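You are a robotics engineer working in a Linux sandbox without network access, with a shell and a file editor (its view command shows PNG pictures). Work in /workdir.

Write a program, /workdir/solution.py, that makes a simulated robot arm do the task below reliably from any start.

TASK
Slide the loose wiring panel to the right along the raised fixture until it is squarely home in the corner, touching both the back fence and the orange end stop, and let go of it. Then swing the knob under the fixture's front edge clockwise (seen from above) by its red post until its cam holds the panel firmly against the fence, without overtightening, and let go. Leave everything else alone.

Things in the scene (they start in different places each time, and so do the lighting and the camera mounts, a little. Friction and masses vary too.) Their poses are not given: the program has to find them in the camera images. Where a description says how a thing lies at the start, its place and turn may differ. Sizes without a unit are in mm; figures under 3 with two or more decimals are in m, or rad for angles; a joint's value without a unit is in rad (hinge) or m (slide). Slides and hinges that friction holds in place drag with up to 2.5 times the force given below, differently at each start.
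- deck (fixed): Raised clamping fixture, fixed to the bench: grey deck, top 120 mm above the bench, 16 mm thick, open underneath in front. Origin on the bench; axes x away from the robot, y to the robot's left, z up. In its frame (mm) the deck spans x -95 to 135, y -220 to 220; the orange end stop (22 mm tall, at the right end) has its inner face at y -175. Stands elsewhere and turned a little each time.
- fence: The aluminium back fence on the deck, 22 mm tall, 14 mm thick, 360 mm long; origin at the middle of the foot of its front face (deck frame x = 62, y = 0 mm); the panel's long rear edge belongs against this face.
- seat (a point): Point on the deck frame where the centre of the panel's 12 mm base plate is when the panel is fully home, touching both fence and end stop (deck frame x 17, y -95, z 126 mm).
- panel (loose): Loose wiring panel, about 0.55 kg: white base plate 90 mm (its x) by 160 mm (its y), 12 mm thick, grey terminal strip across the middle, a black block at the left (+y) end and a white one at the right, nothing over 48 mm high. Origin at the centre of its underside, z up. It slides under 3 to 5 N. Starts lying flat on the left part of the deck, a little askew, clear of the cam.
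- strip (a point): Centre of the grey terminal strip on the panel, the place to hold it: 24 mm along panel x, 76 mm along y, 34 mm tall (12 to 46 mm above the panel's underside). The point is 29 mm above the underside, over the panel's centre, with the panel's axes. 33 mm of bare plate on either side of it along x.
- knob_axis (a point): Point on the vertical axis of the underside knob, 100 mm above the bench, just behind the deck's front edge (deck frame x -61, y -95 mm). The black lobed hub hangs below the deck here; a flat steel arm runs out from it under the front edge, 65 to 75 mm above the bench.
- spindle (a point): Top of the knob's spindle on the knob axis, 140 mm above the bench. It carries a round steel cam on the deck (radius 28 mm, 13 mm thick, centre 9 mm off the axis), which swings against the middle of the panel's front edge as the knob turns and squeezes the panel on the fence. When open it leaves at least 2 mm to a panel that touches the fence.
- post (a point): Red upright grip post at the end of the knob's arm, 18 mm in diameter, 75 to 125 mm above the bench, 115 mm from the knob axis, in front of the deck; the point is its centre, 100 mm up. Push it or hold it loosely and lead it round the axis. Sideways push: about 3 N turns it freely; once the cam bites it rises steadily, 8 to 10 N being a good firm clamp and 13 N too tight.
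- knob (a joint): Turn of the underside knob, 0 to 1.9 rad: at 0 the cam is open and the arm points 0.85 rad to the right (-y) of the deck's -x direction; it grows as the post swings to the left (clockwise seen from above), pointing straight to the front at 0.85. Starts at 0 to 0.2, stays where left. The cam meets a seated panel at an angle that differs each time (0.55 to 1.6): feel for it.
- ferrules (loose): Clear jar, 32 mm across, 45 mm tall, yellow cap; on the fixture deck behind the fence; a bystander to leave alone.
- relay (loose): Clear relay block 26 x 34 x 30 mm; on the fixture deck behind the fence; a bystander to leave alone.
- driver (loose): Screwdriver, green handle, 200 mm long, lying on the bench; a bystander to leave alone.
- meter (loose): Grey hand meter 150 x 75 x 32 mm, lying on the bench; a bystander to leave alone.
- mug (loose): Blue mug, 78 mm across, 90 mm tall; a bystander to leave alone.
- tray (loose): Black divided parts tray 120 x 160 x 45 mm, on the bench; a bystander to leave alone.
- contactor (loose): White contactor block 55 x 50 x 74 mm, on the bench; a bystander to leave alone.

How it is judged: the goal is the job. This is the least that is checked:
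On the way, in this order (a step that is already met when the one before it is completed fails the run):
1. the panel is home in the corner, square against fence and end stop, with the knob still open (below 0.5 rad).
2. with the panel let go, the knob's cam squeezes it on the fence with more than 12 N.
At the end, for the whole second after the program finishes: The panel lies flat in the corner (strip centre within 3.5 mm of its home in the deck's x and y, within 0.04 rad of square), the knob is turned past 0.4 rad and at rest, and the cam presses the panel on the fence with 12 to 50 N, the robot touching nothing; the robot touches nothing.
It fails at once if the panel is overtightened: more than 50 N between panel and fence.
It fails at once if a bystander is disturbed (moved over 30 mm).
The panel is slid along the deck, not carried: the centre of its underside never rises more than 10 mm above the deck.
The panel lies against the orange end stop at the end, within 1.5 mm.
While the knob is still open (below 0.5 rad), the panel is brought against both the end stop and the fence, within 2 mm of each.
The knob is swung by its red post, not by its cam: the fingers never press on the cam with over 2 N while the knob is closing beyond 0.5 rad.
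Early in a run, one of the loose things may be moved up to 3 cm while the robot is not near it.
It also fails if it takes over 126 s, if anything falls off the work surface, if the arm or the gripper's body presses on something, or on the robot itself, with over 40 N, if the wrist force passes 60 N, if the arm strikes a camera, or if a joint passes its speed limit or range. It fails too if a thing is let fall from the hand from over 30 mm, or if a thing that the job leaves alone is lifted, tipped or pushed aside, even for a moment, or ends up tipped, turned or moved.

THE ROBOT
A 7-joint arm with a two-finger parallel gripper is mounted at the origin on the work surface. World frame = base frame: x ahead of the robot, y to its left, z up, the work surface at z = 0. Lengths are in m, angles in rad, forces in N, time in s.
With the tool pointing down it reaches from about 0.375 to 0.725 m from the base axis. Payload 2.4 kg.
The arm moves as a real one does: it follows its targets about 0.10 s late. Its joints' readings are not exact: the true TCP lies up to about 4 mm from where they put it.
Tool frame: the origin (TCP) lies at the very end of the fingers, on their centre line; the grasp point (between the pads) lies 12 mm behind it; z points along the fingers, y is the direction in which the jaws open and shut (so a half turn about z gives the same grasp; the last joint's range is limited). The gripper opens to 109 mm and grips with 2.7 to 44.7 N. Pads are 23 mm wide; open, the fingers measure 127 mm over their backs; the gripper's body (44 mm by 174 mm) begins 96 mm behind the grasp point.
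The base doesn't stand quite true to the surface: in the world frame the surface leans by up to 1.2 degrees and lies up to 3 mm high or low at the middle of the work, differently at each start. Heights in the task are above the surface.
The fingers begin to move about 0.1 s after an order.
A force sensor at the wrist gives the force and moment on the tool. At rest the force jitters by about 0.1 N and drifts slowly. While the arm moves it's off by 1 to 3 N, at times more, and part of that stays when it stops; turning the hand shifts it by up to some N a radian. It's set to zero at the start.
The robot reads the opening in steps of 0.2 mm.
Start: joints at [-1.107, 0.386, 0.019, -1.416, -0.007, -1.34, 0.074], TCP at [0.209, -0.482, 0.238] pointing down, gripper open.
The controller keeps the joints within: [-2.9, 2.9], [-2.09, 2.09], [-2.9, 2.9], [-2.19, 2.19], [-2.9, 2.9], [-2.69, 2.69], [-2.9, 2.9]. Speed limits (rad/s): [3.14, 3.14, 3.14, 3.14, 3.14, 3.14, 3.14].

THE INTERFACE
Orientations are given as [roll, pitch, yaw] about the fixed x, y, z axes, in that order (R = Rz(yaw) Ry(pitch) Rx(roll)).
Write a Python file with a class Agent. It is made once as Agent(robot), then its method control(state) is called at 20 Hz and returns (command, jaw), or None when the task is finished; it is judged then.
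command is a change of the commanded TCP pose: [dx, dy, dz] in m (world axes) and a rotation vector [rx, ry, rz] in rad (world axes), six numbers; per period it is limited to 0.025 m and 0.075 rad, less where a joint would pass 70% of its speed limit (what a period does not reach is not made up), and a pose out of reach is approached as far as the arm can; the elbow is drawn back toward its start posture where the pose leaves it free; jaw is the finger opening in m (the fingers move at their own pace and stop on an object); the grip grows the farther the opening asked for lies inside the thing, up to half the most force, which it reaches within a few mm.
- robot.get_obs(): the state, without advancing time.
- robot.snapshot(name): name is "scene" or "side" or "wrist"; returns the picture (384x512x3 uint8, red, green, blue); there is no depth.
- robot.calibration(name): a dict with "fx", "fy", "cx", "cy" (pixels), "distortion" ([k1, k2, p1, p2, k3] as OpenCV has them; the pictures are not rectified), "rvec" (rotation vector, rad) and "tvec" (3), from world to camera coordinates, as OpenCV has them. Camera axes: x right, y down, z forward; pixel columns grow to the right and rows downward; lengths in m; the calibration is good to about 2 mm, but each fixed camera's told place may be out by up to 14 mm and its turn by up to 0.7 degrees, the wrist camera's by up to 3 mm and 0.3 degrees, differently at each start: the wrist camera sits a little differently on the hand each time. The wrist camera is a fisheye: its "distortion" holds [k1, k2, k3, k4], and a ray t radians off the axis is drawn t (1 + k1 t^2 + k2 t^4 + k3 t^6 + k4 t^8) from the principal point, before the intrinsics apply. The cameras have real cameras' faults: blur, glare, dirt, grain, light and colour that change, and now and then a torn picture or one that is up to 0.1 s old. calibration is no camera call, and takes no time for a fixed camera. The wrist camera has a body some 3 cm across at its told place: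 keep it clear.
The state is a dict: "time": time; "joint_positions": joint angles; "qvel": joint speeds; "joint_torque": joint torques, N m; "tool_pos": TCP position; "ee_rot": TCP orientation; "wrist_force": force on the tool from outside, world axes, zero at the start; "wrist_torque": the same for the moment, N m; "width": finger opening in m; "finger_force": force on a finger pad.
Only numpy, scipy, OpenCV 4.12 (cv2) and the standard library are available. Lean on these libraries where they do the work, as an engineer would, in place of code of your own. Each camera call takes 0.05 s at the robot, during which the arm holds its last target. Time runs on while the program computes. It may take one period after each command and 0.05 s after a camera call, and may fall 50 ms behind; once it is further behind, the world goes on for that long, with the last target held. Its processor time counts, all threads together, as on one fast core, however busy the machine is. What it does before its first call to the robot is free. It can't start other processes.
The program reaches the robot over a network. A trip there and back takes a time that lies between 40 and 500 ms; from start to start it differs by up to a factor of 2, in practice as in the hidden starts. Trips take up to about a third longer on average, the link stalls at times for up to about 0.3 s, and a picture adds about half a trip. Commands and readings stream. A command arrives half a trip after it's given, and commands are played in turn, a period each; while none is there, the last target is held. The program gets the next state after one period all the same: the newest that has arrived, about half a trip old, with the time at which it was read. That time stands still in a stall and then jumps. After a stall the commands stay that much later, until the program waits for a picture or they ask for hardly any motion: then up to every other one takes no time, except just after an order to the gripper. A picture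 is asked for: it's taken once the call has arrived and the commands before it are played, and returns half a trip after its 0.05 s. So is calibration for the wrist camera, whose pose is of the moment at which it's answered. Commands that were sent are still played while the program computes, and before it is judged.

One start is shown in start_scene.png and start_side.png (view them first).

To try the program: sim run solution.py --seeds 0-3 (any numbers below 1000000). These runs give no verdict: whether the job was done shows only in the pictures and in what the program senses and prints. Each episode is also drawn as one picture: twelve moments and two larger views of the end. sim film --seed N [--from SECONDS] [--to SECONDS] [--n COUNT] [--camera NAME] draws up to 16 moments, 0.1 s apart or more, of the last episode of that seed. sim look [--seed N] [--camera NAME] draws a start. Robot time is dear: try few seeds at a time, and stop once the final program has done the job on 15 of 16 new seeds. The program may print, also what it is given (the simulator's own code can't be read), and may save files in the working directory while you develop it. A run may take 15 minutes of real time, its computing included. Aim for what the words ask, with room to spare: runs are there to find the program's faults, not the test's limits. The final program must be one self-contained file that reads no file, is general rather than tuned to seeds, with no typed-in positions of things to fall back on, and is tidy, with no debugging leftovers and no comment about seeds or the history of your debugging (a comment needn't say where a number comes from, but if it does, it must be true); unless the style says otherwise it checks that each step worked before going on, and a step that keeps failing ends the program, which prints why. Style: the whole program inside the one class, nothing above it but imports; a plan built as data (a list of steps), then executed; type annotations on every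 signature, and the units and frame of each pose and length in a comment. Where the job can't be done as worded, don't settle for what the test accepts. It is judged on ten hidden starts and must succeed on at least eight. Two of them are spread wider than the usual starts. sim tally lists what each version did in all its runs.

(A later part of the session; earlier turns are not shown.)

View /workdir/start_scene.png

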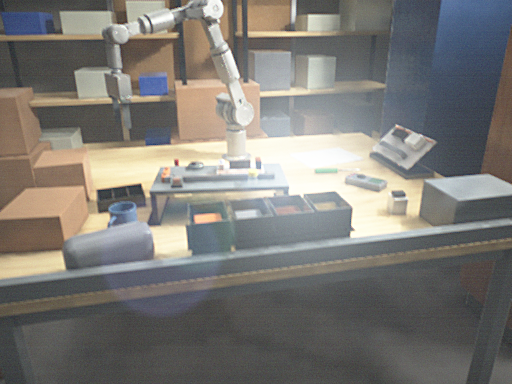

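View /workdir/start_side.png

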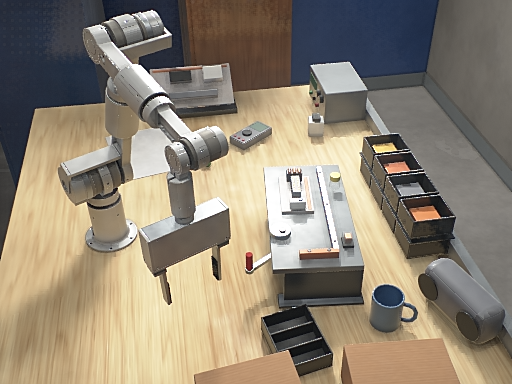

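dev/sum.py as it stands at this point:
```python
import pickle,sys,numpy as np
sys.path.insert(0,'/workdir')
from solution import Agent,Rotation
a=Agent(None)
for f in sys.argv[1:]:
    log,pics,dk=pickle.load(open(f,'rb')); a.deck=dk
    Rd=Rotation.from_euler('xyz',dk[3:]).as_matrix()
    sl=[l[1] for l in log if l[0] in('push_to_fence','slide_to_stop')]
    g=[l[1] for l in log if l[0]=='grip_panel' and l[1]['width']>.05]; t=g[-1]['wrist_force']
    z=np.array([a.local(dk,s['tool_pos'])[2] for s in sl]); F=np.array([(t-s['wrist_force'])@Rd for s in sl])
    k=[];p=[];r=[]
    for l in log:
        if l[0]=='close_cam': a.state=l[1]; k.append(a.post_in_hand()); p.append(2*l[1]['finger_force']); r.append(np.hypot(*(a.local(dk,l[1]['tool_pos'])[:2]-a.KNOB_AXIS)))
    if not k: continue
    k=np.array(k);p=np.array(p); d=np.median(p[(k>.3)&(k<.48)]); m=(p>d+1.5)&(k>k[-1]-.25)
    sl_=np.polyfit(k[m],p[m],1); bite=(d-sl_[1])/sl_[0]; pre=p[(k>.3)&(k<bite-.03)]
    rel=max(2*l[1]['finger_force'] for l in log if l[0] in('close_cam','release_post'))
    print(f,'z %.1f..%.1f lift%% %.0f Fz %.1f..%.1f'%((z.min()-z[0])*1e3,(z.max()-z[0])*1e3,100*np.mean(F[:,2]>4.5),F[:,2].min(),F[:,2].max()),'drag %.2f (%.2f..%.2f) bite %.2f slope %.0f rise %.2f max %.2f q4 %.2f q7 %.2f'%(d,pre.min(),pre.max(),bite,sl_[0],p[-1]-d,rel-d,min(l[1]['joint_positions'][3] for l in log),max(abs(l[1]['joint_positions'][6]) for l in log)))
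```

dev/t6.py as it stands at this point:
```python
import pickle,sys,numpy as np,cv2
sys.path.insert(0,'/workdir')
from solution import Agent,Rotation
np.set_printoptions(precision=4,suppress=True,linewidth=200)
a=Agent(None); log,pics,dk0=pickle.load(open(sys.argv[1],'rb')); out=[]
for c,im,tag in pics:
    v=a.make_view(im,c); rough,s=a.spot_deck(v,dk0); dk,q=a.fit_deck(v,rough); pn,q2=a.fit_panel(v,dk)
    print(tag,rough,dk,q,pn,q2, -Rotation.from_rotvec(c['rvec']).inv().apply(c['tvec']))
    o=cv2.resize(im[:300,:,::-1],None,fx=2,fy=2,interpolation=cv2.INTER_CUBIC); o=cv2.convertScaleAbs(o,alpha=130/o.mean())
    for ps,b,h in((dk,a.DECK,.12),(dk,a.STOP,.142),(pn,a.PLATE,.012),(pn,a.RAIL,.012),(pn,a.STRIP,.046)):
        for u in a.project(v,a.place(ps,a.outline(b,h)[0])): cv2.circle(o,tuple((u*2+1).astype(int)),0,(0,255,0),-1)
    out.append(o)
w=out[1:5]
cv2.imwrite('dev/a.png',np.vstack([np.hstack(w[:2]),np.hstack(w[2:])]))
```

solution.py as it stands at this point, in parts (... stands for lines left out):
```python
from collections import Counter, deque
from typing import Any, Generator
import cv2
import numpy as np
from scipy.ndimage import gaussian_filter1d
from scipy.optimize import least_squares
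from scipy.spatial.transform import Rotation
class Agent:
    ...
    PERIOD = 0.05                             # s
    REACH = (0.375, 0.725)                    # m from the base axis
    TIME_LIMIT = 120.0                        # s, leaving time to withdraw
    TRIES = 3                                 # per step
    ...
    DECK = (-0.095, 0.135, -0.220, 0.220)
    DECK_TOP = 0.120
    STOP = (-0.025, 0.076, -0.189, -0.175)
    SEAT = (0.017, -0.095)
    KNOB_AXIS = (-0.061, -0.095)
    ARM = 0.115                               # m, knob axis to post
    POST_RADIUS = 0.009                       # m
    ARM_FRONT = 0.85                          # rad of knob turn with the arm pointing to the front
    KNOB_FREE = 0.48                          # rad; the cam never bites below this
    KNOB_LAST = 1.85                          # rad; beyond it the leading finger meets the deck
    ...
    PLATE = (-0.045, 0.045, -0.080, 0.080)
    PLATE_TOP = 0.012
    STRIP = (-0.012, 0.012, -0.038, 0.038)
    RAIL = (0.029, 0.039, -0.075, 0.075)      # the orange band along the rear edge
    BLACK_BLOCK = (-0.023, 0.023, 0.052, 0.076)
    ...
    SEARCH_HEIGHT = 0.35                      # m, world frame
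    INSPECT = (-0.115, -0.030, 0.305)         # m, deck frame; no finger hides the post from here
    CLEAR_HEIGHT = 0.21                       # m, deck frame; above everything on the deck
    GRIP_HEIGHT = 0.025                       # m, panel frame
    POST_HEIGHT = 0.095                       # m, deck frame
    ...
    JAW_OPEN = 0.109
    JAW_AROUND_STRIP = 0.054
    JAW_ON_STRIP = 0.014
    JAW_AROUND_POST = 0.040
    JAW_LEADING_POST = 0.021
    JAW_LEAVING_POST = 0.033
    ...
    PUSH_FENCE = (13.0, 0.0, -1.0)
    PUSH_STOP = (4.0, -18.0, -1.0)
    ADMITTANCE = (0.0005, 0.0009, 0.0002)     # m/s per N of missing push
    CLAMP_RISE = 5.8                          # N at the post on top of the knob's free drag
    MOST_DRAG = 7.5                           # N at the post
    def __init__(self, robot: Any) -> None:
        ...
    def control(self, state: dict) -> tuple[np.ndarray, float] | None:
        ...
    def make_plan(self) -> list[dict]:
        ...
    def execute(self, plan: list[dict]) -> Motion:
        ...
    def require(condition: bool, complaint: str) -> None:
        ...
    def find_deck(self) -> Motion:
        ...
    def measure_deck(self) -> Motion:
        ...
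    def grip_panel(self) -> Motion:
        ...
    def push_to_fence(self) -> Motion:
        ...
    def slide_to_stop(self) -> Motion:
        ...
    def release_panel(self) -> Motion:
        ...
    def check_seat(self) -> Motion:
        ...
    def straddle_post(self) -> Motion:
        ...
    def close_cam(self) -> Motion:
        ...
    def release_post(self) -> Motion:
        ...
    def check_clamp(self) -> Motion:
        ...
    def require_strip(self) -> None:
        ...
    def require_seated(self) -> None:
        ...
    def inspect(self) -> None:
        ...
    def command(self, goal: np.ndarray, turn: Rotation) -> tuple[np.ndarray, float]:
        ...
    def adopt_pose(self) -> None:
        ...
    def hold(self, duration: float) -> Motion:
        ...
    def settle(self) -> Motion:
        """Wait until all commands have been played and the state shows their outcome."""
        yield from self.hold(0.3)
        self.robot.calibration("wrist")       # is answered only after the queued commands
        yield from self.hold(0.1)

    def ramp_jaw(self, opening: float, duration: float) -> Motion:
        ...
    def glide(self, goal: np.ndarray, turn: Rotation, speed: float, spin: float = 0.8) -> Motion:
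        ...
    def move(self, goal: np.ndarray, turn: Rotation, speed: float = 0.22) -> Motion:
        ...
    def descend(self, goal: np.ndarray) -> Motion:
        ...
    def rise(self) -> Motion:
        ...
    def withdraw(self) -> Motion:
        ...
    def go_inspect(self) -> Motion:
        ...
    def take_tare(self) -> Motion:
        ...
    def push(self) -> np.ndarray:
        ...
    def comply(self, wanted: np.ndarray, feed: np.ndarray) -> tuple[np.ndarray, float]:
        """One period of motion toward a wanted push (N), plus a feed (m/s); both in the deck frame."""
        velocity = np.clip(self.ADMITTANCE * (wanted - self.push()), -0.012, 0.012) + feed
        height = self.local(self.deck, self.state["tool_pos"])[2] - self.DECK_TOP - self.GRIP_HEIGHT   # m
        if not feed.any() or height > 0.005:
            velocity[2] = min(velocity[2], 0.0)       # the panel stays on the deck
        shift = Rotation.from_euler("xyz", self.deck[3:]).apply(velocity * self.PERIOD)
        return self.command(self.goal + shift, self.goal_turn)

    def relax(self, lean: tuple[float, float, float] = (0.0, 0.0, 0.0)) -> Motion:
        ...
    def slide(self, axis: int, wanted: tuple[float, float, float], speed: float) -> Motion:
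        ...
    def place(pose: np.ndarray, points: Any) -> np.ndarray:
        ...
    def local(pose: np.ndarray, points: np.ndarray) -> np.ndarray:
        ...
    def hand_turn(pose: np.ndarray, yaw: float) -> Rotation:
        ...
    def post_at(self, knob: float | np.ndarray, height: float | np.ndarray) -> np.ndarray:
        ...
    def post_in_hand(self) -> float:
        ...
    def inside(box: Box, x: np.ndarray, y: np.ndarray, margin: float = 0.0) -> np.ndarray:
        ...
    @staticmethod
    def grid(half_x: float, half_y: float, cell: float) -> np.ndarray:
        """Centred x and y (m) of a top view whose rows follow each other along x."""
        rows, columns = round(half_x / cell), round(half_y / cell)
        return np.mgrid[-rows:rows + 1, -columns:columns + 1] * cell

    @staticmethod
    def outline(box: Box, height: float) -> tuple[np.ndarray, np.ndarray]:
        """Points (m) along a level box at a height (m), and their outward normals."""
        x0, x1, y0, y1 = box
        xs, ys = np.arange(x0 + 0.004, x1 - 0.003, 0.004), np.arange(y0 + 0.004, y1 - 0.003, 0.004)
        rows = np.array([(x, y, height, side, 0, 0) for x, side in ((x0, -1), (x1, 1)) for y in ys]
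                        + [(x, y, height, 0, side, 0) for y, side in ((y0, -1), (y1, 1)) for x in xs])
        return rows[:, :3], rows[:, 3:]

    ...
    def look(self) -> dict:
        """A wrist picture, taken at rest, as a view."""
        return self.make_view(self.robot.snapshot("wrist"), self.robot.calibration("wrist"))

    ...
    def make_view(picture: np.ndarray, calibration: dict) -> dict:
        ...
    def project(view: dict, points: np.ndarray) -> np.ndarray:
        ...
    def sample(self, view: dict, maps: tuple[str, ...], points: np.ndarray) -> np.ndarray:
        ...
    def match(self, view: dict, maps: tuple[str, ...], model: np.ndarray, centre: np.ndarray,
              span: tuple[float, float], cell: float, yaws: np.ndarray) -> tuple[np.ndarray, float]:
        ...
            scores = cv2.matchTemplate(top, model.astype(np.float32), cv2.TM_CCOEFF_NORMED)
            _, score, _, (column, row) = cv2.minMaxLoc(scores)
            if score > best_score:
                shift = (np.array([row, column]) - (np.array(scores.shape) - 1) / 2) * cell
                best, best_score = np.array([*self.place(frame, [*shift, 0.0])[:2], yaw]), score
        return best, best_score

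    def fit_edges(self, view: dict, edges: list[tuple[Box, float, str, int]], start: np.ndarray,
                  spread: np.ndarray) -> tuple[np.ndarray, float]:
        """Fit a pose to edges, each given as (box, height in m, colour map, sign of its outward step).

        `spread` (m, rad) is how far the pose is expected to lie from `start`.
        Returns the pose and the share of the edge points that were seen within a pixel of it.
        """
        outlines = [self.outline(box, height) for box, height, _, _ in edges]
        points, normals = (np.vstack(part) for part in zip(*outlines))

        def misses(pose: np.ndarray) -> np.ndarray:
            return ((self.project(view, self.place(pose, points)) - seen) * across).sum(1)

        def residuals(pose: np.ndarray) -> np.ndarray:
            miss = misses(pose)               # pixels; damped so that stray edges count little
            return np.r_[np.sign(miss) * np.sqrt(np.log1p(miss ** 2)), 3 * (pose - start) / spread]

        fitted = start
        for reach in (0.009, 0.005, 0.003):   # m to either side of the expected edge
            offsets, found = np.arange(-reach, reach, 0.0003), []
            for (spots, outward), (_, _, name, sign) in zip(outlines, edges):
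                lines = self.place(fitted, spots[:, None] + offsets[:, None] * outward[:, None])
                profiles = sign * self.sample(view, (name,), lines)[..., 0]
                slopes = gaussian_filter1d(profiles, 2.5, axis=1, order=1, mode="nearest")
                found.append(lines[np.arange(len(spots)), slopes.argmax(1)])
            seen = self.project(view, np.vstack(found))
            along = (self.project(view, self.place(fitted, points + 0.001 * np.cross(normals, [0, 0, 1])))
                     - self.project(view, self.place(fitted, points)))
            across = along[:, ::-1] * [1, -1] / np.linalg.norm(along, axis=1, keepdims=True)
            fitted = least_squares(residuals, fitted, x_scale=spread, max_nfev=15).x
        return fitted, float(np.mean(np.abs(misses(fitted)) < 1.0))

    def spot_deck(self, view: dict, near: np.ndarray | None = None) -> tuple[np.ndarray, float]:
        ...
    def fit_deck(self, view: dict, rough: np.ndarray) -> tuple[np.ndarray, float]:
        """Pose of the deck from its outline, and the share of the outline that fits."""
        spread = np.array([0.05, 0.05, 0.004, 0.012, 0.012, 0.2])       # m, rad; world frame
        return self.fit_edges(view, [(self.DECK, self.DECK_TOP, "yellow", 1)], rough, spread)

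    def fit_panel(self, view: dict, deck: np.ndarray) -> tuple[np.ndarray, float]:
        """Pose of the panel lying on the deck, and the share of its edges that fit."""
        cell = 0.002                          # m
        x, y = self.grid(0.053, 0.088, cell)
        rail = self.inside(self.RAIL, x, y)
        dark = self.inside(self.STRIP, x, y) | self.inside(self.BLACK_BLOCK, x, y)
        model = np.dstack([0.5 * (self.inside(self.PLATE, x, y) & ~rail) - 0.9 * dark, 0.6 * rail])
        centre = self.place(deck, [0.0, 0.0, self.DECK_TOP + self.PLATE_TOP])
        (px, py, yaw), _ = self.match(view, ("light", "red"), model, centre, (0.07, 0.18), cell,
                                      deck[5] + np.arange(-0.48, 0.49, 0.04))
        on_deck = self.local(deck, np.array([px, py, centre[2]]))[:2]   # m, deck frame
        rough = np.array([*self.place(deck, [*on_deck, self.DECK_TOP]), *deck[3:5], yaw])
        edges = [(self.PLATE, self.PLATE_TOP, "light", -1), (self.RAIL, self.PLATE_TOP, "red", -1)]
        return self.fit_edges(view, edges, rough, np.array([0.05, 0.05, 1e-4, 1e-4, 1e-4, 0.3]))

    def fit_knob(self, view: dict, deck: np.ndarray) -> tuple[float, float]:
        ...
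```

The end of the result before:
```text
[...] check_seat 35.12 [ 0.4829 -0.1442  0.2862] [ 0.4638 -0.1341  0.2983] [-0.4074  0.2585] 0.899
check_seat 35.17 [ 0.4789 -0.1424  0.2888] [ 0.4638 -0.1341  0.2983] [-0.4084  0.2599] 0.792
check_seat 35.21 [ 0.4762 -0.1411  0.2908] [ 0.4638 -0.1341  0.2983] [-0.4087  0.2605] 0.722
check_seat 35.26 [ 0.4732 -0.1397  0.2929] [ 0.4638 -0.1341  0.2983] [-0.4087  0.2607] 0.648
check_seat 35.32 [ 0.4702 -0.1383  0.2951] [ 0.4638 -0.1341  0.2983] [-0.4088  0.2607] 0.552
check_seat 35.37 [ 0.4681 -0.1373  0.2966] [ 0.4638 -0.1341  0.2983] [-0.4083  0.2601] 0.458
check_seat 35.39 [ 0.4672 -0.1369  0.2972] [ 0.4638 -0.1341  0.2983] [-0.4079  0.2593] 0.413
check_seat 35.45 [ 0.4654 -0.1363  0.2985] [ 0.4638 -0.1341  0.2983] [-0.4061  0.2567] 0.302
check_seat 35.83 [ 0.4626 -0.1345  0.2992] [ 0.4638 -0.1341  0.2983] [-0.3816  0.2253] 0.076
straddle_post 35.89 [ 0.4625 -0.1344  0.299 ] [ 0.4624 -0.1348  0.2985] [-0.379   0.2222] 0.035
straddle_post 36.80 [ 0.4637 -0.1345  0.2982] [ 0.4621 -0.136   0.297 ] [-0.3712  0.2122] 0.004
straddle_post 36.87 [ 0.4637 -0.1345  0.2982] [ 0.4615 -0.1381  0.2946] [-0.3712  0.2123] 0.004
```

```bash
cd /workdir; cat > dev/ed2.py <<'E'
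s=open('solution.py').read()
def rep(a,b):
    global s
    assert s.count(a)==1,a
    s=s.replace(a,b)
rep('''        """Wait until all commands have been played and the state shows their outcome."""
        yield from self.hold(0.3)
        self.robot.calibration("wrist")       # is answered only after the queued commands
        yield from self.hold(0.1)
''','''        """Wait until all commands have been played and the joints have come to rest."""
        yield from self.hold(0.3)
        self.robot.calibration("wrist")       # is answered only after the queued commands
        speeds: deque = deque(maxlen=3)       # rad/s
        for command in self.hold(1.2):
            yield command
            speeds.append(np.abs(self.state["qvel"]).max())
            if len(speeds) == speeds.maxlen and max(speeds) < 0.02:
                return
''')
rep('''        """A wrist picture, taken at rest, as a view."""
        return self.make_view(self.robot.snapshot("wrist"), self.robot.calibration("wrist"))
''','''        """A wrist picture as a view; the camera's pose must be the same before and after it."""
        after = self.robot.calibration("wrist")
        for _ in range(self.TRIES):
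            before, picture, after = after, self.robot.snapshot("wrist"), self.robot.calibration("wrist")
            turned = Rotation.from_rotvec(after["rvec"]) * Rotation.from_rotvec(before["rvec"]).inv()
            if turned.magnitude() < 0.003 and np.linalg.norm(after["tvec"] - before["tvec"]) < 0.002:
                return self.make_view(picture, after)
        raise RuntimeError("the wrist camera does not come to rest")
''')
rep('''        height = self.local(self.deck, self.state["tool_pos"])[2] - self.DECK_TOP - self.GRIP_HEIGHT   # m
        if not feed.any() or height > 0.005:
''','''        height = self.local(self.deck, self.state["tool_pos"])[2]       # m, deck frame
        ceiling = min(height + 0.001, self.DECK_TOP + self.GRIP_HEIGHT + 0.005)
        if not feed.any() or self.local(self.deck, self.goal)[2] > ceiling:
''')
open('solution.py','w').write(s)
E
python3 dev/ed2.py; cat > dev/creep.txt <<'E'
    def check_clamp(s):
        yield from super().check_clamp()
        yield from s.hold(8); s.inspect()
E
rm dev/r_*; cat solution.py dev/wrap.txt dev/creep.txt > dev/run.py; sim run dev/run.py --seeds 5-8; python3 dev/sum.py $(ls -tr dev/r_*)
```

```text
seed 5: ran (82.78 s, 1.37 s of it while the program computed)
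  peaks (forces smoothed over 0.04 s; joint_speed as a share of its limit): {'wrist_N': 21.32, 'joint_speed': 0.42}
  printed:
      see deck [ 0.567 -0.001 -0.005  0.01   0.006 -0.084] panel [-28.  166.1] -0.109 knob 0.150 q [0.7  0.69 0.97 0.93 0.82]
    22.9 push to fence tcp [ 14.7  69.2 145.2] push [10.9  0.5 -7.9]
    33.4 slide to stop tcp [ 13.6 -99.7 143.7] push [  8.5 -15.6 -10.2]
      see deck [ 0.566 -0.001 -0.005  0.01   0.006 -0.085] panel [ 0.2 -1.4] -0.000 knob 0.150 q [0.76 0.64 0.97 0.92 0.83]
    65.2 close cam tcp [-163.   -41.3   94.4] knob 1.321 drag 4.42 push 10.58
      see deck [ 0.566 -0.001 -0.005  0.01   0.007 -0.083] panel [ 0.2 -1.3] -0.001 knob 1.290 q [0.64 0.96 0.92 0.93]
      see deck [ 0.566 -0.001 -0.005  0.01   0.006 -0.084] panel [ 0.2 -1.3] -0.001 knob 1.290 q [0.64 0.97 0.92 0.92]
    79.8 check clamp tcp [-115.7  -29.9  304.9]
    Done: the panel is home and clamped.
    /workdir/dev/r_565001.pkl
seed 6: ran (82.82 s, 1.37 s of it while the program computed)
  peaks (forces smoothed over 0.04 s; joint_speed as a share of its limit): {'wrist_N': 18.86, 'joint_speed': 0.44}
  printed:
      see deck [ 0.605 -0.037 -0.001  0.005  0.011 -0.045] panel [-12.6 183. ] -0.039 knob 0.185 q [0.68 0.67 0.97 0.93 0.71]
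    22.7 push to fence tcp [ 18.9  86.7 145.1] push [10.9  0.  -5.5]
    33.4 slide to stop tcp [ 17.  -97.5 145.3] push [  7.  -15.7  -5. ]
      see deck [ 0.604 -0.037 -0.001  0.006  0.009 -0.044] panel [ 1.1 -0.1] 0.002 knob 0.185 q [0.78 0.63 0.98 0.86 0.65]
    65.2 close cam tcp [-158.7  -34.9   94.8] knob 1.388 drag 2.78 push 8.95
      see deck [ 0.604 -0.037 -0.001  0.006  0.01  -0.044] panel [1.1 0.1] 0.004 knob 1.335 q [0.63 0.98 0.87 0.62]
      see deck [ 0.604 -0.037 -0.001  0.007  0.011 -0.044] panel [1.2 0. ] 0.003 knob 1.335 q [0.63 0.99 0.87 0.58]
    79.8 check clamp tcp [-115.   -29.7  305. ]
    Done: the panel is home and clamped.
    /workdir/dev/r_604037.pkl
seed 7: ran (88.07 s, 4.25 s of it while the program computed)
  peaks (forces smoothed over 0.04 s; joint_speed as a share of its limit): {'wrist_N': 17.0, 'joint_speed': 0.45}
  printed:
      see deck [ 0.585  0.079 -0.     0.011  0.001 -0.104] panel [-22.9 197.2] 0.078 knob 0.050 q [0.68 0.67 0.97 0.98 0.88]
    22.8 push to fence tcp [ 19.7  99.4 144.1] push [11.1  1.1 -7.2]
    34.4 slide to stop tcp [ 17.8 -99.4 143. ] push [  4.4 -15.6  -2. ]
    check seat failed: poor fit: deck 0.95, panel 0.61, post 0.88
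    grip panel failed: the panel is not recognised from above
    measure deck failed: poor fit: deck 0.96, panel 0.59, post 0.86
    measure deck failed: poor fit: deck 0.96, panel 0.57, post 0.88
    measure deck failed: poor fit: deck 0.96, panel 0.56, post 0.89
    Giving up at 'measure deck': poor fit: deck 0.96, panel 0.56, post 0.89
    /workdir/dev/r_580072.pkl
seed 8: ran (75.42 s, 1.36 s of it while the program computed)
  peaks (forces smoothed over 0.04 s; joint_speed as a share of its limit): {'wrist_N': 20.06, 'joint_speed': 0.46}
  printed:
      see deck [ 0.516  0.036 -0.004 -0.002  0.012  0.119] panel [-14.9 168.2] -0.032 knob 0.090 q [0.71 0.69 0.98 0.93 0.54]
    21.3 push to fence tcp [ 18.   72.1 144.5] push [11.2  0.1 -8.5]
    31.1 slide to stop tcp [ 16.6 -97.  144.3] push [  6.5 -15.5  -5.4]
      see deck [ 0.516  0.036 -0.004 -0.003  0.01   0.119] panel [0.5 0.5] -0.001 knob 0.090 q [0.7  0.66 0.98 0.89 0.54]
    58.6 close cam tcp [-175.1  -78.    94.8] knob 0.984 drag 3.92 push 9.69
      see deck [ 0.516  0.036 -0.004 -0.003  0.01   0.119] panel [0.7 0.7] -0.002 knob 0.980 q [0.66 0.99 0.88 0.54]
      see deck [ 0.516  0.036 -0.004 -0.003  0.01   0.119] panel [0.7 0.9] -0.002 knob 0.980 q [0.66 0.99 0.87 0.53]
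    72.7 check clamp tcp [-115.1  -29.5  305. ]
    Done: the panel is home and clamped.
    /workdir/dev/r_515035.pkl
seed 5 drawn, picture: /workdir/pics/film_14_5.png
seed 6 drawn, picture: /workdir/pics/film_14_6.png
seed 7 drawn, picture: /workdir/pics/film_14_7.png
seed 8 drawn, picture: /workdir/pics/film_14_8.png
4 run
dev/r_515035.pkl z -0.3..1.0 lift% 11 Fz -9.3..7.3 drag 3.88 (3.86..4.17) bite 0.90 slope 68 rise 5.81 max 6.05 q4 -2.08 q7 1.78
dev/r_565001.pkl z -1.0..2.1 lift% 8 Fz -11.8..5.0 drag 4.43 (4.41..4.82) bite 1.24 slope 78 rise 6.14 max 6.23 q4 -2.01 q7 1.95
dev/r_604037.pkl z -0.3..1.0 lift% 5 Fz -9.4..6.3 drag 2.79 (2.59..3.01) bite 1.31 slope 72 rise 6.15 max 6.22 q4 -1.88 q7 1.80
```

```bash
cd /workdir; mkdir -p dev/keep; cp dev/r_* dev/keep; python3 dev/t6.py dev/r_580072.pkl; python3 -c "
import pickle,cv2,numpy as np
log,pics,dk=pickle.load(open('dev/r_580072.pkl','rb'))
cv2.imwrite('dev/b.png',np.hstack([cv2.resize(pics[i][1][20:200,220:420,::-1],None,fx=4,fy=4,interpolation=cv2.INTER_CUBIC) for i in (3,7)]))"
```

View /workdir/dev/a.png

View /workdir/dev/b.png

```text
find_deck [ 0.5809  0.0732  0.      0.      0.     -0.1   ] [ 0.5839  0.0788  0.0003  0.0101 -0.0008 -0.1058] 0.9575757575757575 [ 0.5884  0.1805  0.1213  0.0101 -0.0008 -0.0252] 0.9639175257731959 [0.5501 0.0056 0.5302]
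measure_deck [ 0.5809  0.0732  0.      0.      0.     -0.1   ] [ 0.5848  0.0794 -0.0002  0.0108  0.0013 -0.1043] 0.9666666666666667 [ 0.5896  0.1803  0.121   0.0108  0.0013 -0.0262] 0.9845360824742269 [0.5381 0.0546 0.4822]
grip_panel [ 0.5915  0.0817  0.      0.      0.     -0.06  ] [ 0.5887  0.0798 -0.0001  0.0163 -0.0032 -0.0995] 0.7454545454545455 [ 0.5912  0.1781  0.1215  0.0163 -0.0032 -0.0247] 0.711340206185567 [0.5968 0.1187 0.3876]
check_seat [ 0.5805  0.0678  0.      0.      0.     -0.08  ] [ 0.585   0.0792  0.0003  0.0118  0.0006 -0.1042] 0.9515151515151515 [ 0.5932 -0.0192  0.1191  0.0118  0.0006 -0.1038] 0.6082474226804123 [0.5418 0.0559 0.4814]
check_seat [ 0.5805  0.0678  0.      0.      0.     -0.08  ] [ 0.585   0.0791  0.0003  0.0117  0.0004 -0.1043] 0.9515151515151515 [ 0.5932 -0.0191  0.1192  0.0117  0.0004 -0.1029] 0.5721649484536082 [0.5418 0.0559 0.4814]
check_seat [ 0.5805  0.0678  0.      0.      0.     -0.08  ] [ 0.585   0.0792  0.0003  0.0116  0.0005 -0.1044] 0.9515151515151515 [ 0.5932 -0.0191  0.1191  0.0116  0.0005 -0.102 ] 0.6134020618556701 [0.5418 0.0559 0.4814]
grip_panel [ 0.5867  0.0823  0.      0.      0.     -0.08  ] [ 0.5887  0.0795 -0.0004  0.0163 -0.0016 -0.0998] 0.7757575757575758 [ 0.6464  0.1557  0.1211  0.0163 -0.0016 -0.1058] 0.42783505154639173 [0.5971 0.1184 0.3874]
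grip_panel [ 0.5869  0.0826  0.      0.      0.     -0.1   ] [ 0.5887  0.0796 -0.0005  0.0146 -0.0018 -0.0992] 0.7787878787878788 [ 0.6497  0.1644  0.1209  0.0146 -0.0018 -0.2368] 0.37628865979381443 [0.5971 0.1184 0.3874]
grip_panel [ 0.5869  0.0826  0.      0.      0.     -0.1   ] [ 0.5887  0.0797 -0.0005  0.0146 -0.0008 -0.0991] 0.6909090909090909 [ 0.6471  0.1545  0.1208  0.0146 -0.0008 -0.2357] 0.37628865979381443 [0.5971 0.1184 0.3874]
measure_deck [ 0.5805  0.0678  0.      0.      0.     -0.08  ] [ 0.585   0.0791  0.0004  0.0122  0.0007 -0.1042] 0.9545454545454546 [ 0.5931 -0.0188  0.1192  0.0122  0.0007 -0.1017] 0.5876288659793815 [0.5411 0.0565 0.4826]
measure_deck [ 0.5805  0.0678  0.      0.      0.     -0.08  ] [ 0.585   0.0791  0.0003  0.0118  0.0008 -0.104 ] 0.9515151515151515 [ 0.5931 -0.0188  0.1191  0.0118  0.0008 -0.1016] 0.5824742268041238 [0.5411 0.0565 0.4826]
measure_deck [ 0.5805  0.0678  0.      0.      0.     -0.08  ] [ 0.5849  0.079   0.0004  0.0115  0.0008 -0.1043] 0.9575757575757575 [ 0.5931 -0.0189  0.1192  0.0115  0.0008 -0.1022] 0.5876288659793815 [0.5411 0.0565 0.4826]
find_deck [ 0.5809  0.0732  0.      0.      0.     -0.1   ] [ 0.5838  0.0787  0.0002  0.0096 -0.0004 -0.1058] 0.9545454545454546 [ 0.5923 -0.019   0.1193  0.0096 -0.0004 -0.1049] 0.6649484536082474 [0.5544 0.0085 0.527 ]
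measure_deck [ 0.5805  0.0678  0.      0.      0.     -0.08  ] [ 0.5845  0.0792  0.0003  0.0104  0.001  -0.1044] 0.9575757575757575 [ 0.5927 -0.0188  0.1192  0.0104  0.001  -0.0997] 0.5618556701030928 [0.5379 0.053  0.4823]
measure_deck [ 0.5805  0.0678  0.      0.      0.     -0.08  ] [ 0.5846  0.0792  0.0003  0.0102  0.0015 -0.1043] 0.9666666666666667 [ 0.5928 -0.0189  0.1193  0.0102  0.0015 -0.0999] 0.5773195876288659 [0.5379 0.053  0.4823]
measure_deck [ 0.5805  0.0678  0.      0.      0.     -0.08  ] [ 0.5847  0.0792  0.0003  0.0106  0.0009 -0.1047] 0.9606060606060606 [ 0.5928 -0.0189  0.1193  0.0106  0.0009 -0.0991] 0.5670103092783505 [0.5379 0.053  0.4823]
find_deck [ 0.5809  0.0732  0.      0.      0.     -0.1   ] [ 0.5838  0.0791  0.0003  0.0096 -0.0006 -0.1053] 0.9484848484848485 [ 0.5923 -0.0188  0.1194  0.0096 -0.0006 -0.1041] 0.7010309278350515 [0.5534 0.0091 0.5269]
measure_deck [ 0.5805  0.0678  0.      0.      0.     -0.08  ] [ 0.5846  0.0793  0.0003  0.0107  0.0013 -0.1046] 0.9636363636363636 [ 0.5927 -0.0187  0.1193  0.0107  0.0013 -0.0975] 0.5773195876288659 [0.538  0.0533 0.4823]
measure_deck [ 0.5805  0.0678  0.      0.      0.     -0.08  ] [ 0.5846  0.0791  0.0004  0.0108  0.0012 -0.1047] 0.9696969696969697 [ 0.5928 -0.0188  0.1193  0.0108  0.0012 -0.0983] 0.5412371134020618 [0.538  0.0533 0.4823]
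measure_deck [ 0.5805  0.0678  0.      0.      0.     -0.08  ] [ 0.5846  0.0792  0.0004  0.0108  0.0015 -0.1048] 0.9575757575757575 [ 0.5928 -0.0187  0.1193  0.0108  0.0015 -0.099 ] 0.5567010309278351 [0.538  0.0533 0.4823]
```

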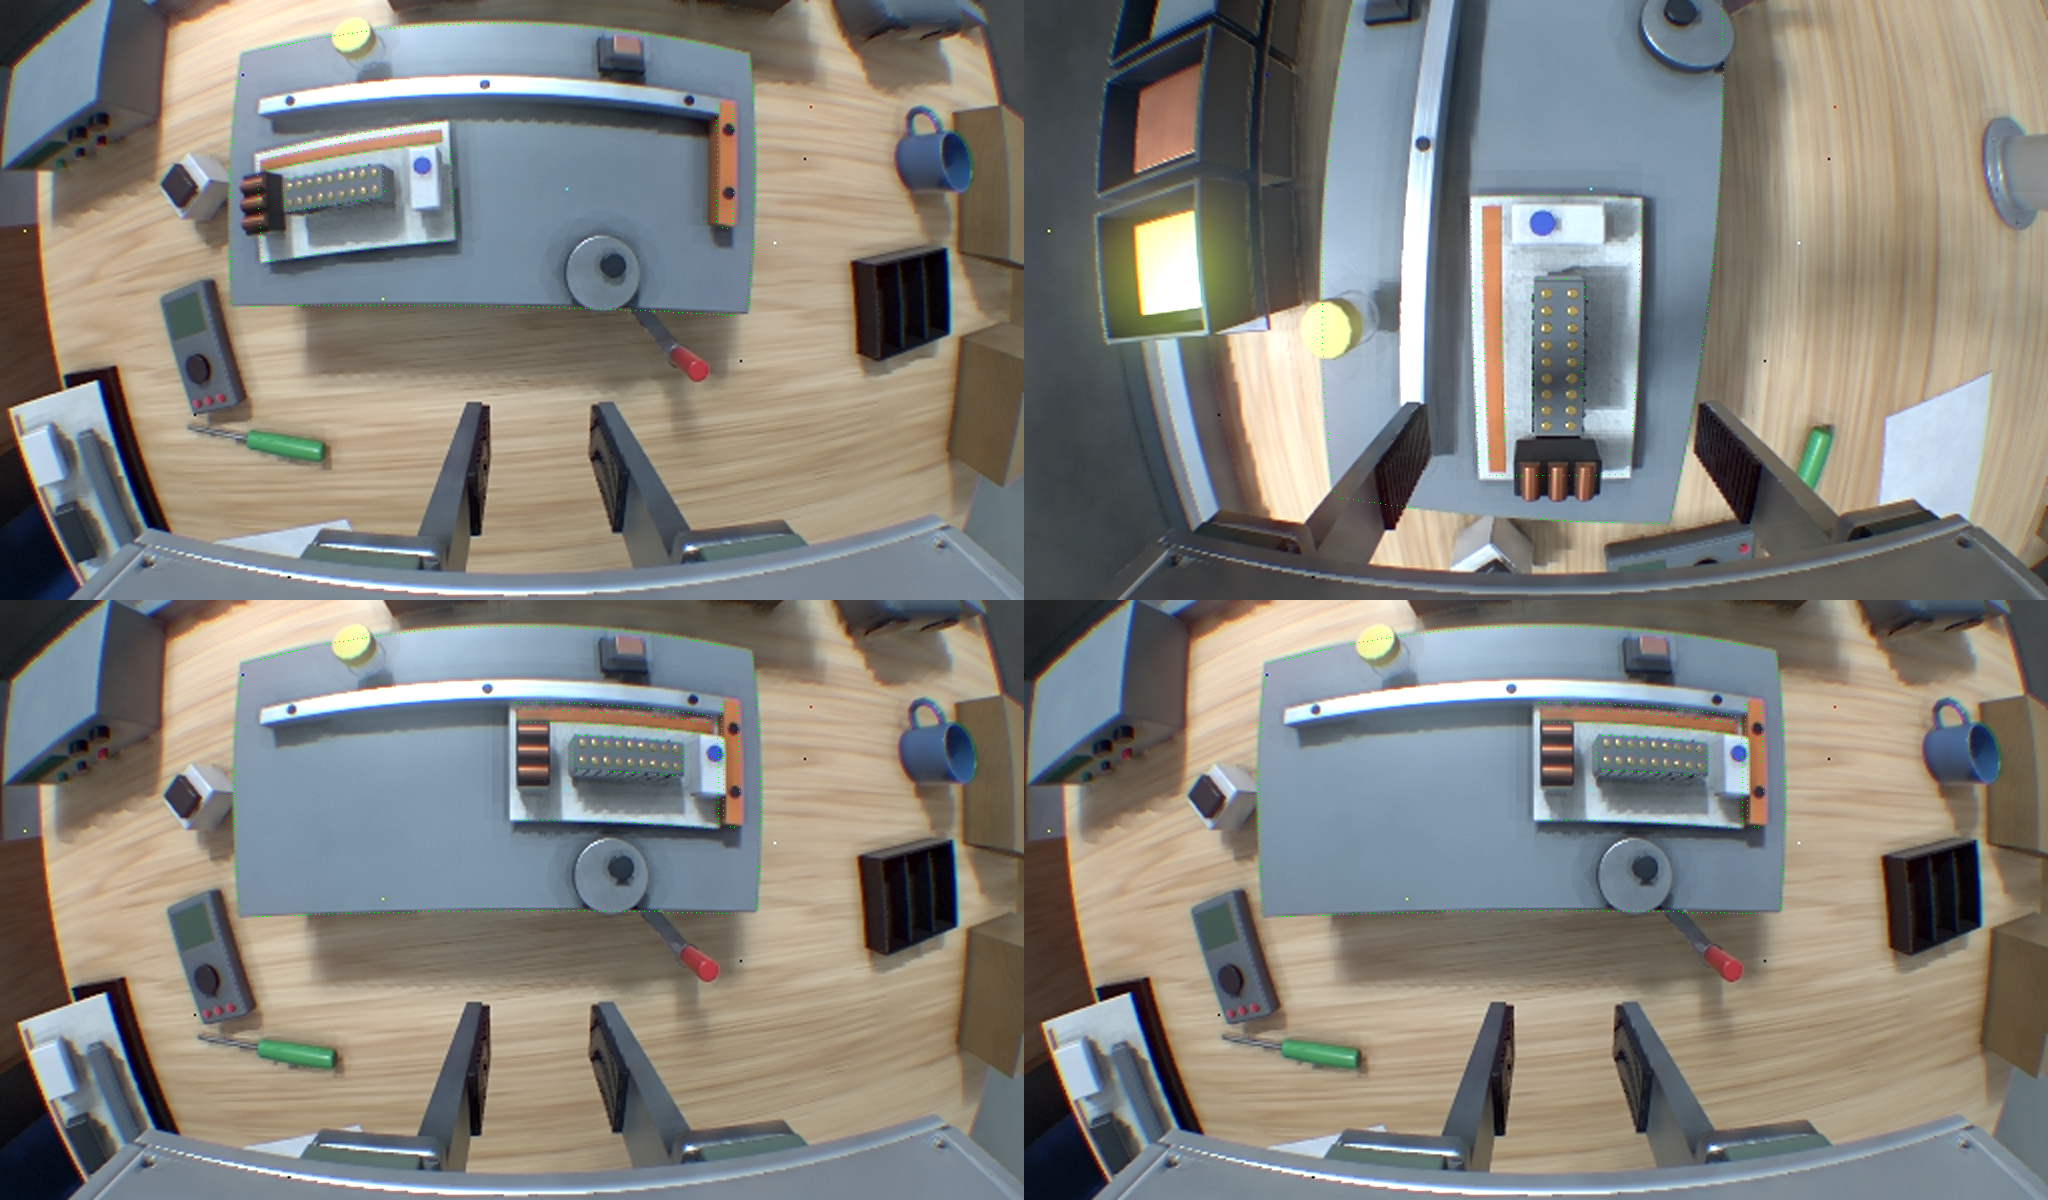

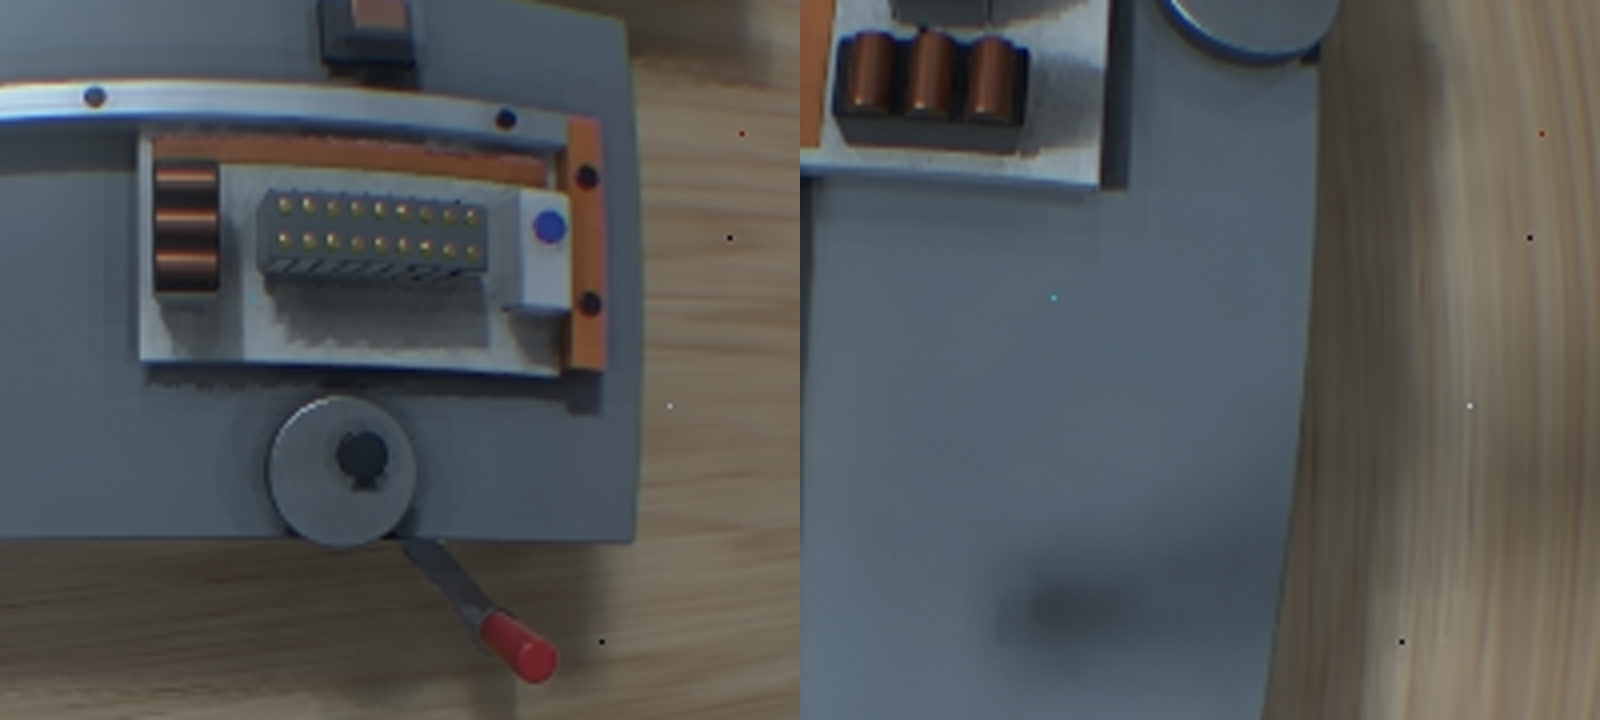

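```bash
cd /workdir; cat > dev/ed3.py <<'E'
s=open('solution.py').read()
def rep(a,b):
    global s
    assert s.count(a)==1,a
    s=s.replace(a,b)
rep('''    def outline(box: Box, height: float) -> tuple[np.ndarray, np.ndarray]:
        """Points (m) along a level box at a height (m), and their outward normals."""''',
'''    def outline(box: Box, height: float) -> np.ndarray:
        """Rows of a point (m) along a level box at a height (m) and its outward normal."""''')
rep('''        rows = np.array([(x, y, height, side, 0, 0) for x, side in ((x0, -1), (x1, 1)) for y in ys]
                        + [(x, y, height, 0, side, 0) for y, side in ((y0, -1), (y1, 1)) for x in xs])
        return rows[:, :3], rows[:, 3:]
''','''        return np.array([(x, y, height, side, 0, 0) for x, side in ((x0, -1), (x1, 1)) for y in ys]
                        + [(x, y, height, 0, side, 0) for y, side in ((y0, -1), (y1, 1)) for x in xs])
''')
rep("list[tuple[Box, float, str, int]]","list[tuple[np.ndarray, str, int]]")
rep("(box, height in m, colour map, sign of its outward step)","(outline, colour map, sign of its outward step)")
rep("within a pixel of it","within 1.5 pixels of it")
rep("< 1.0))","< 1.5))")
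rep('''        outlines = [self.outline(box, height) for box, height, _, _ in edges]
        points, normals = (np.vstack(part) for part in zip(*outlines))
''','''        points, normals = np.hsplit(np.vstack([rows for rows, _, _ in edges]), 2)
''')
rep('''            for (spots, outward), (_, _, name, sign) in zip(outlines, edges):
                lines = self.place(fitted, spots[:, None] + offsets[:, None] * outward[:, None])
''','''            for rows, name, sign in edges:
                lines = self.place(fitted, rows[:, None, :3] + offsets[:, None] * rows[:, None, 3:])
''')
rep("np.arange(len(spots))","np.arange(len(rows))")
rep('[(self.DECK, self.DECK_TOP, "yellow", 1)]','[(self.outline(self.DECK, self.DECK_TOP), "yellow", 1)]')
rep('''        """Pose of the panel lying on the deck, and the share of its edges that fit."""''','''        """Pose of the panel lying on the deck, and its correlation with the model."""''')
rep("(px, py, yaw), _ = self.match(view, (\"light\", \"red\"), model, centre, (0.07, 0.18), cell,\n                                      deck","(px, py, yaw), score = self.match(view, (\"light\", \"red\"), model, centre, (0.07, 0.18), cell,\n                                          deck")
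rep('''        edges = [(self.PLATE, self.PLATE_TOP, "light", -1), (self.RAIL, self.PLATE_TOP, "red", -1)]
        return self.fit_edges(view, edges, rough, np.array([0.05, 0.05, 1e-4, 1e-4, 1e-4, 0.3]))
''','''        plate = self.outline(self.PLATE, self.PLATE_TOP)
        plate = plate[plate[:, 3] <= 0]       # the rear edge is lost against the fence
        edges = [(plate, "light", -1), (self.outline(self.RAIL, self.PLATE_TOP), "red", -1)]
        panel, share = self.fit_edges(view, edges, rough, np.array([0.05, 0.05, 1e-4, 1e-4, 1e-4, 0.3]))
        return panel, (score, share)
''')
open('solution.py','w').write(s)
E
python3 dev/ed3.py; cat > dev/t7.py <<'E'
import pickle,sys,glob,numpy as np,cv2
sys.path.insert(0,'/workdir')
from solution import Agent,Rotation
np.set_printoptions(precision=2,suppress=True,linewidth=200)
a=Agent(None)
for f in sorted(glob.glob('dev/keep/*')):
  log,pics,dk0=pickle.load(open(f,'rb'))
  for c,im,tag in pics[:10]:
    v=a.make_view(im,c); rough,s=a.spot_deck(v,dk0); dk,q=a.fit_deck(v,rough)
    if tag=='grip_panel': dk=dk0
    pn,q2=a.fit_panel(v,dk)
    print(f[-10:],tag.ljust(13),np.array([s,q]),(a.local(dk,pn[:3])[:2]-a.SEAT)*1e3,'%.3f'%(pn[5]-dk[5]),np.array(q2))
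E
python3 dev/t7.py
```

```text
515035.pkl find_deck     [0.68 0.99] [-15.56 168.78] -0.029 [0.57 0.99]
515035.pkl measure_deck  [0.66 1.  ] [-15.28 168.22] -0.032 [0.6  0.98]
515035.pkl grip_panel    [0.37 0.89] [-13.76 168.15] -0.031 [0.56 0.89]
515035.pkl check_seat    [0.66 1.  ] [0.86 0.6 ] -0.002 [0.48 0.92]
515035.pkl check_clamp   [0.66 1.  ] [1.08 0.7 ] -0.004 [0.46 0.94]
515035.pkl check_clamp   [0.66 1.  ] [1.12 0.89] -0.004 [0.46 0.93]
565001.pkl find_deck     [0.68 1.  ] [-28.04 166.51] -0.106 [0.55 0.99]
565001.pkl measure_deck  [0.66 1.  ] [-28.28 166.1 ] -0.108 [0.58 0.99]
565001.pkl grip_panel    [0.38 0.91] [-31.69 164.85] -0.109 [0.52 0.93]
565001.pkl check_seat    [0.64 0.99] [ 0.28 -1.4 ] 0.000 [0.57 0.91]
565001.pkl check_clamp   [0.64 0.99] [ 0.28 -1.31] -0.001 [0.56 0.95]
565001.pkl check_clamp   [0.64 0.99] [ 0.23 -1.28] -0.001 [0.56 0.92]
580072.pkl find_deck     [0.68 1.  ] [-23.4  197.74] 0.080 [0.55 1.  ]
580072.pkl measure_deck  [0.67 1.  ] [-23.15 197.13] 0.078 [0.52 0.99]
580072.pkl grip_panel    [0.33 0.9 ] [-15.22 200.52] 0.053 [0.55 0.88]
580072.pkl check_seat    [0.64 0.98] [ 2.11 -0.63] -0.003 [0.4  0.94]
580072.pkl check_seat    [0.64 0.98] [ 2.16 -0.53] -0.002 [0.4  0.94]
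580072.pkl check_seat    [0.64 0.99] [ 2.21 -0.56] -0.003 [0.4  0.94]
580072.pkl grip_panel    [0.41 0.92] [ 42.25 182.33] -0.039 [0.36 0.65]
580072.pkl grip_panel    [0.41 0.9 ] [ 42.79 182.17] -0.046 [0.35 0.64]
580072.pkl grip_panel    [0.41 0.9 ] [ 41.7  182.78] -0.024 [0.36 0.6 ]
580072.pkl measure_deck  [0.63 0.99] [ 2.08 -0.18] -0.002 [0.42 0.96]
604037.pkl find_deck     [0.67 1.  ] [-12.35 182.46] -0.041 [0.56 0.99]
604037.pkl measure_deck  [0.66 1.  ] [-12.89 183.03] -0.039 [0.62 0.99]
604037.pkl grip_panel    [0.43 0.93] [-12.85 182.87] -0.039 [0.61 0.99]
604037.pkl check_seat    [0.63 0.99] [ 1.8  -0.08] -0.001 [0.52 0.94]
604037.pkl check_clamp   [0.63 1.  ] [ 1.78 -0.01] -0.001 [0.51 0.95]
604037.pkl check_clamp   [0.63 1.  ] [1.8  0.09] -0.001 [0.52 0.95]
```

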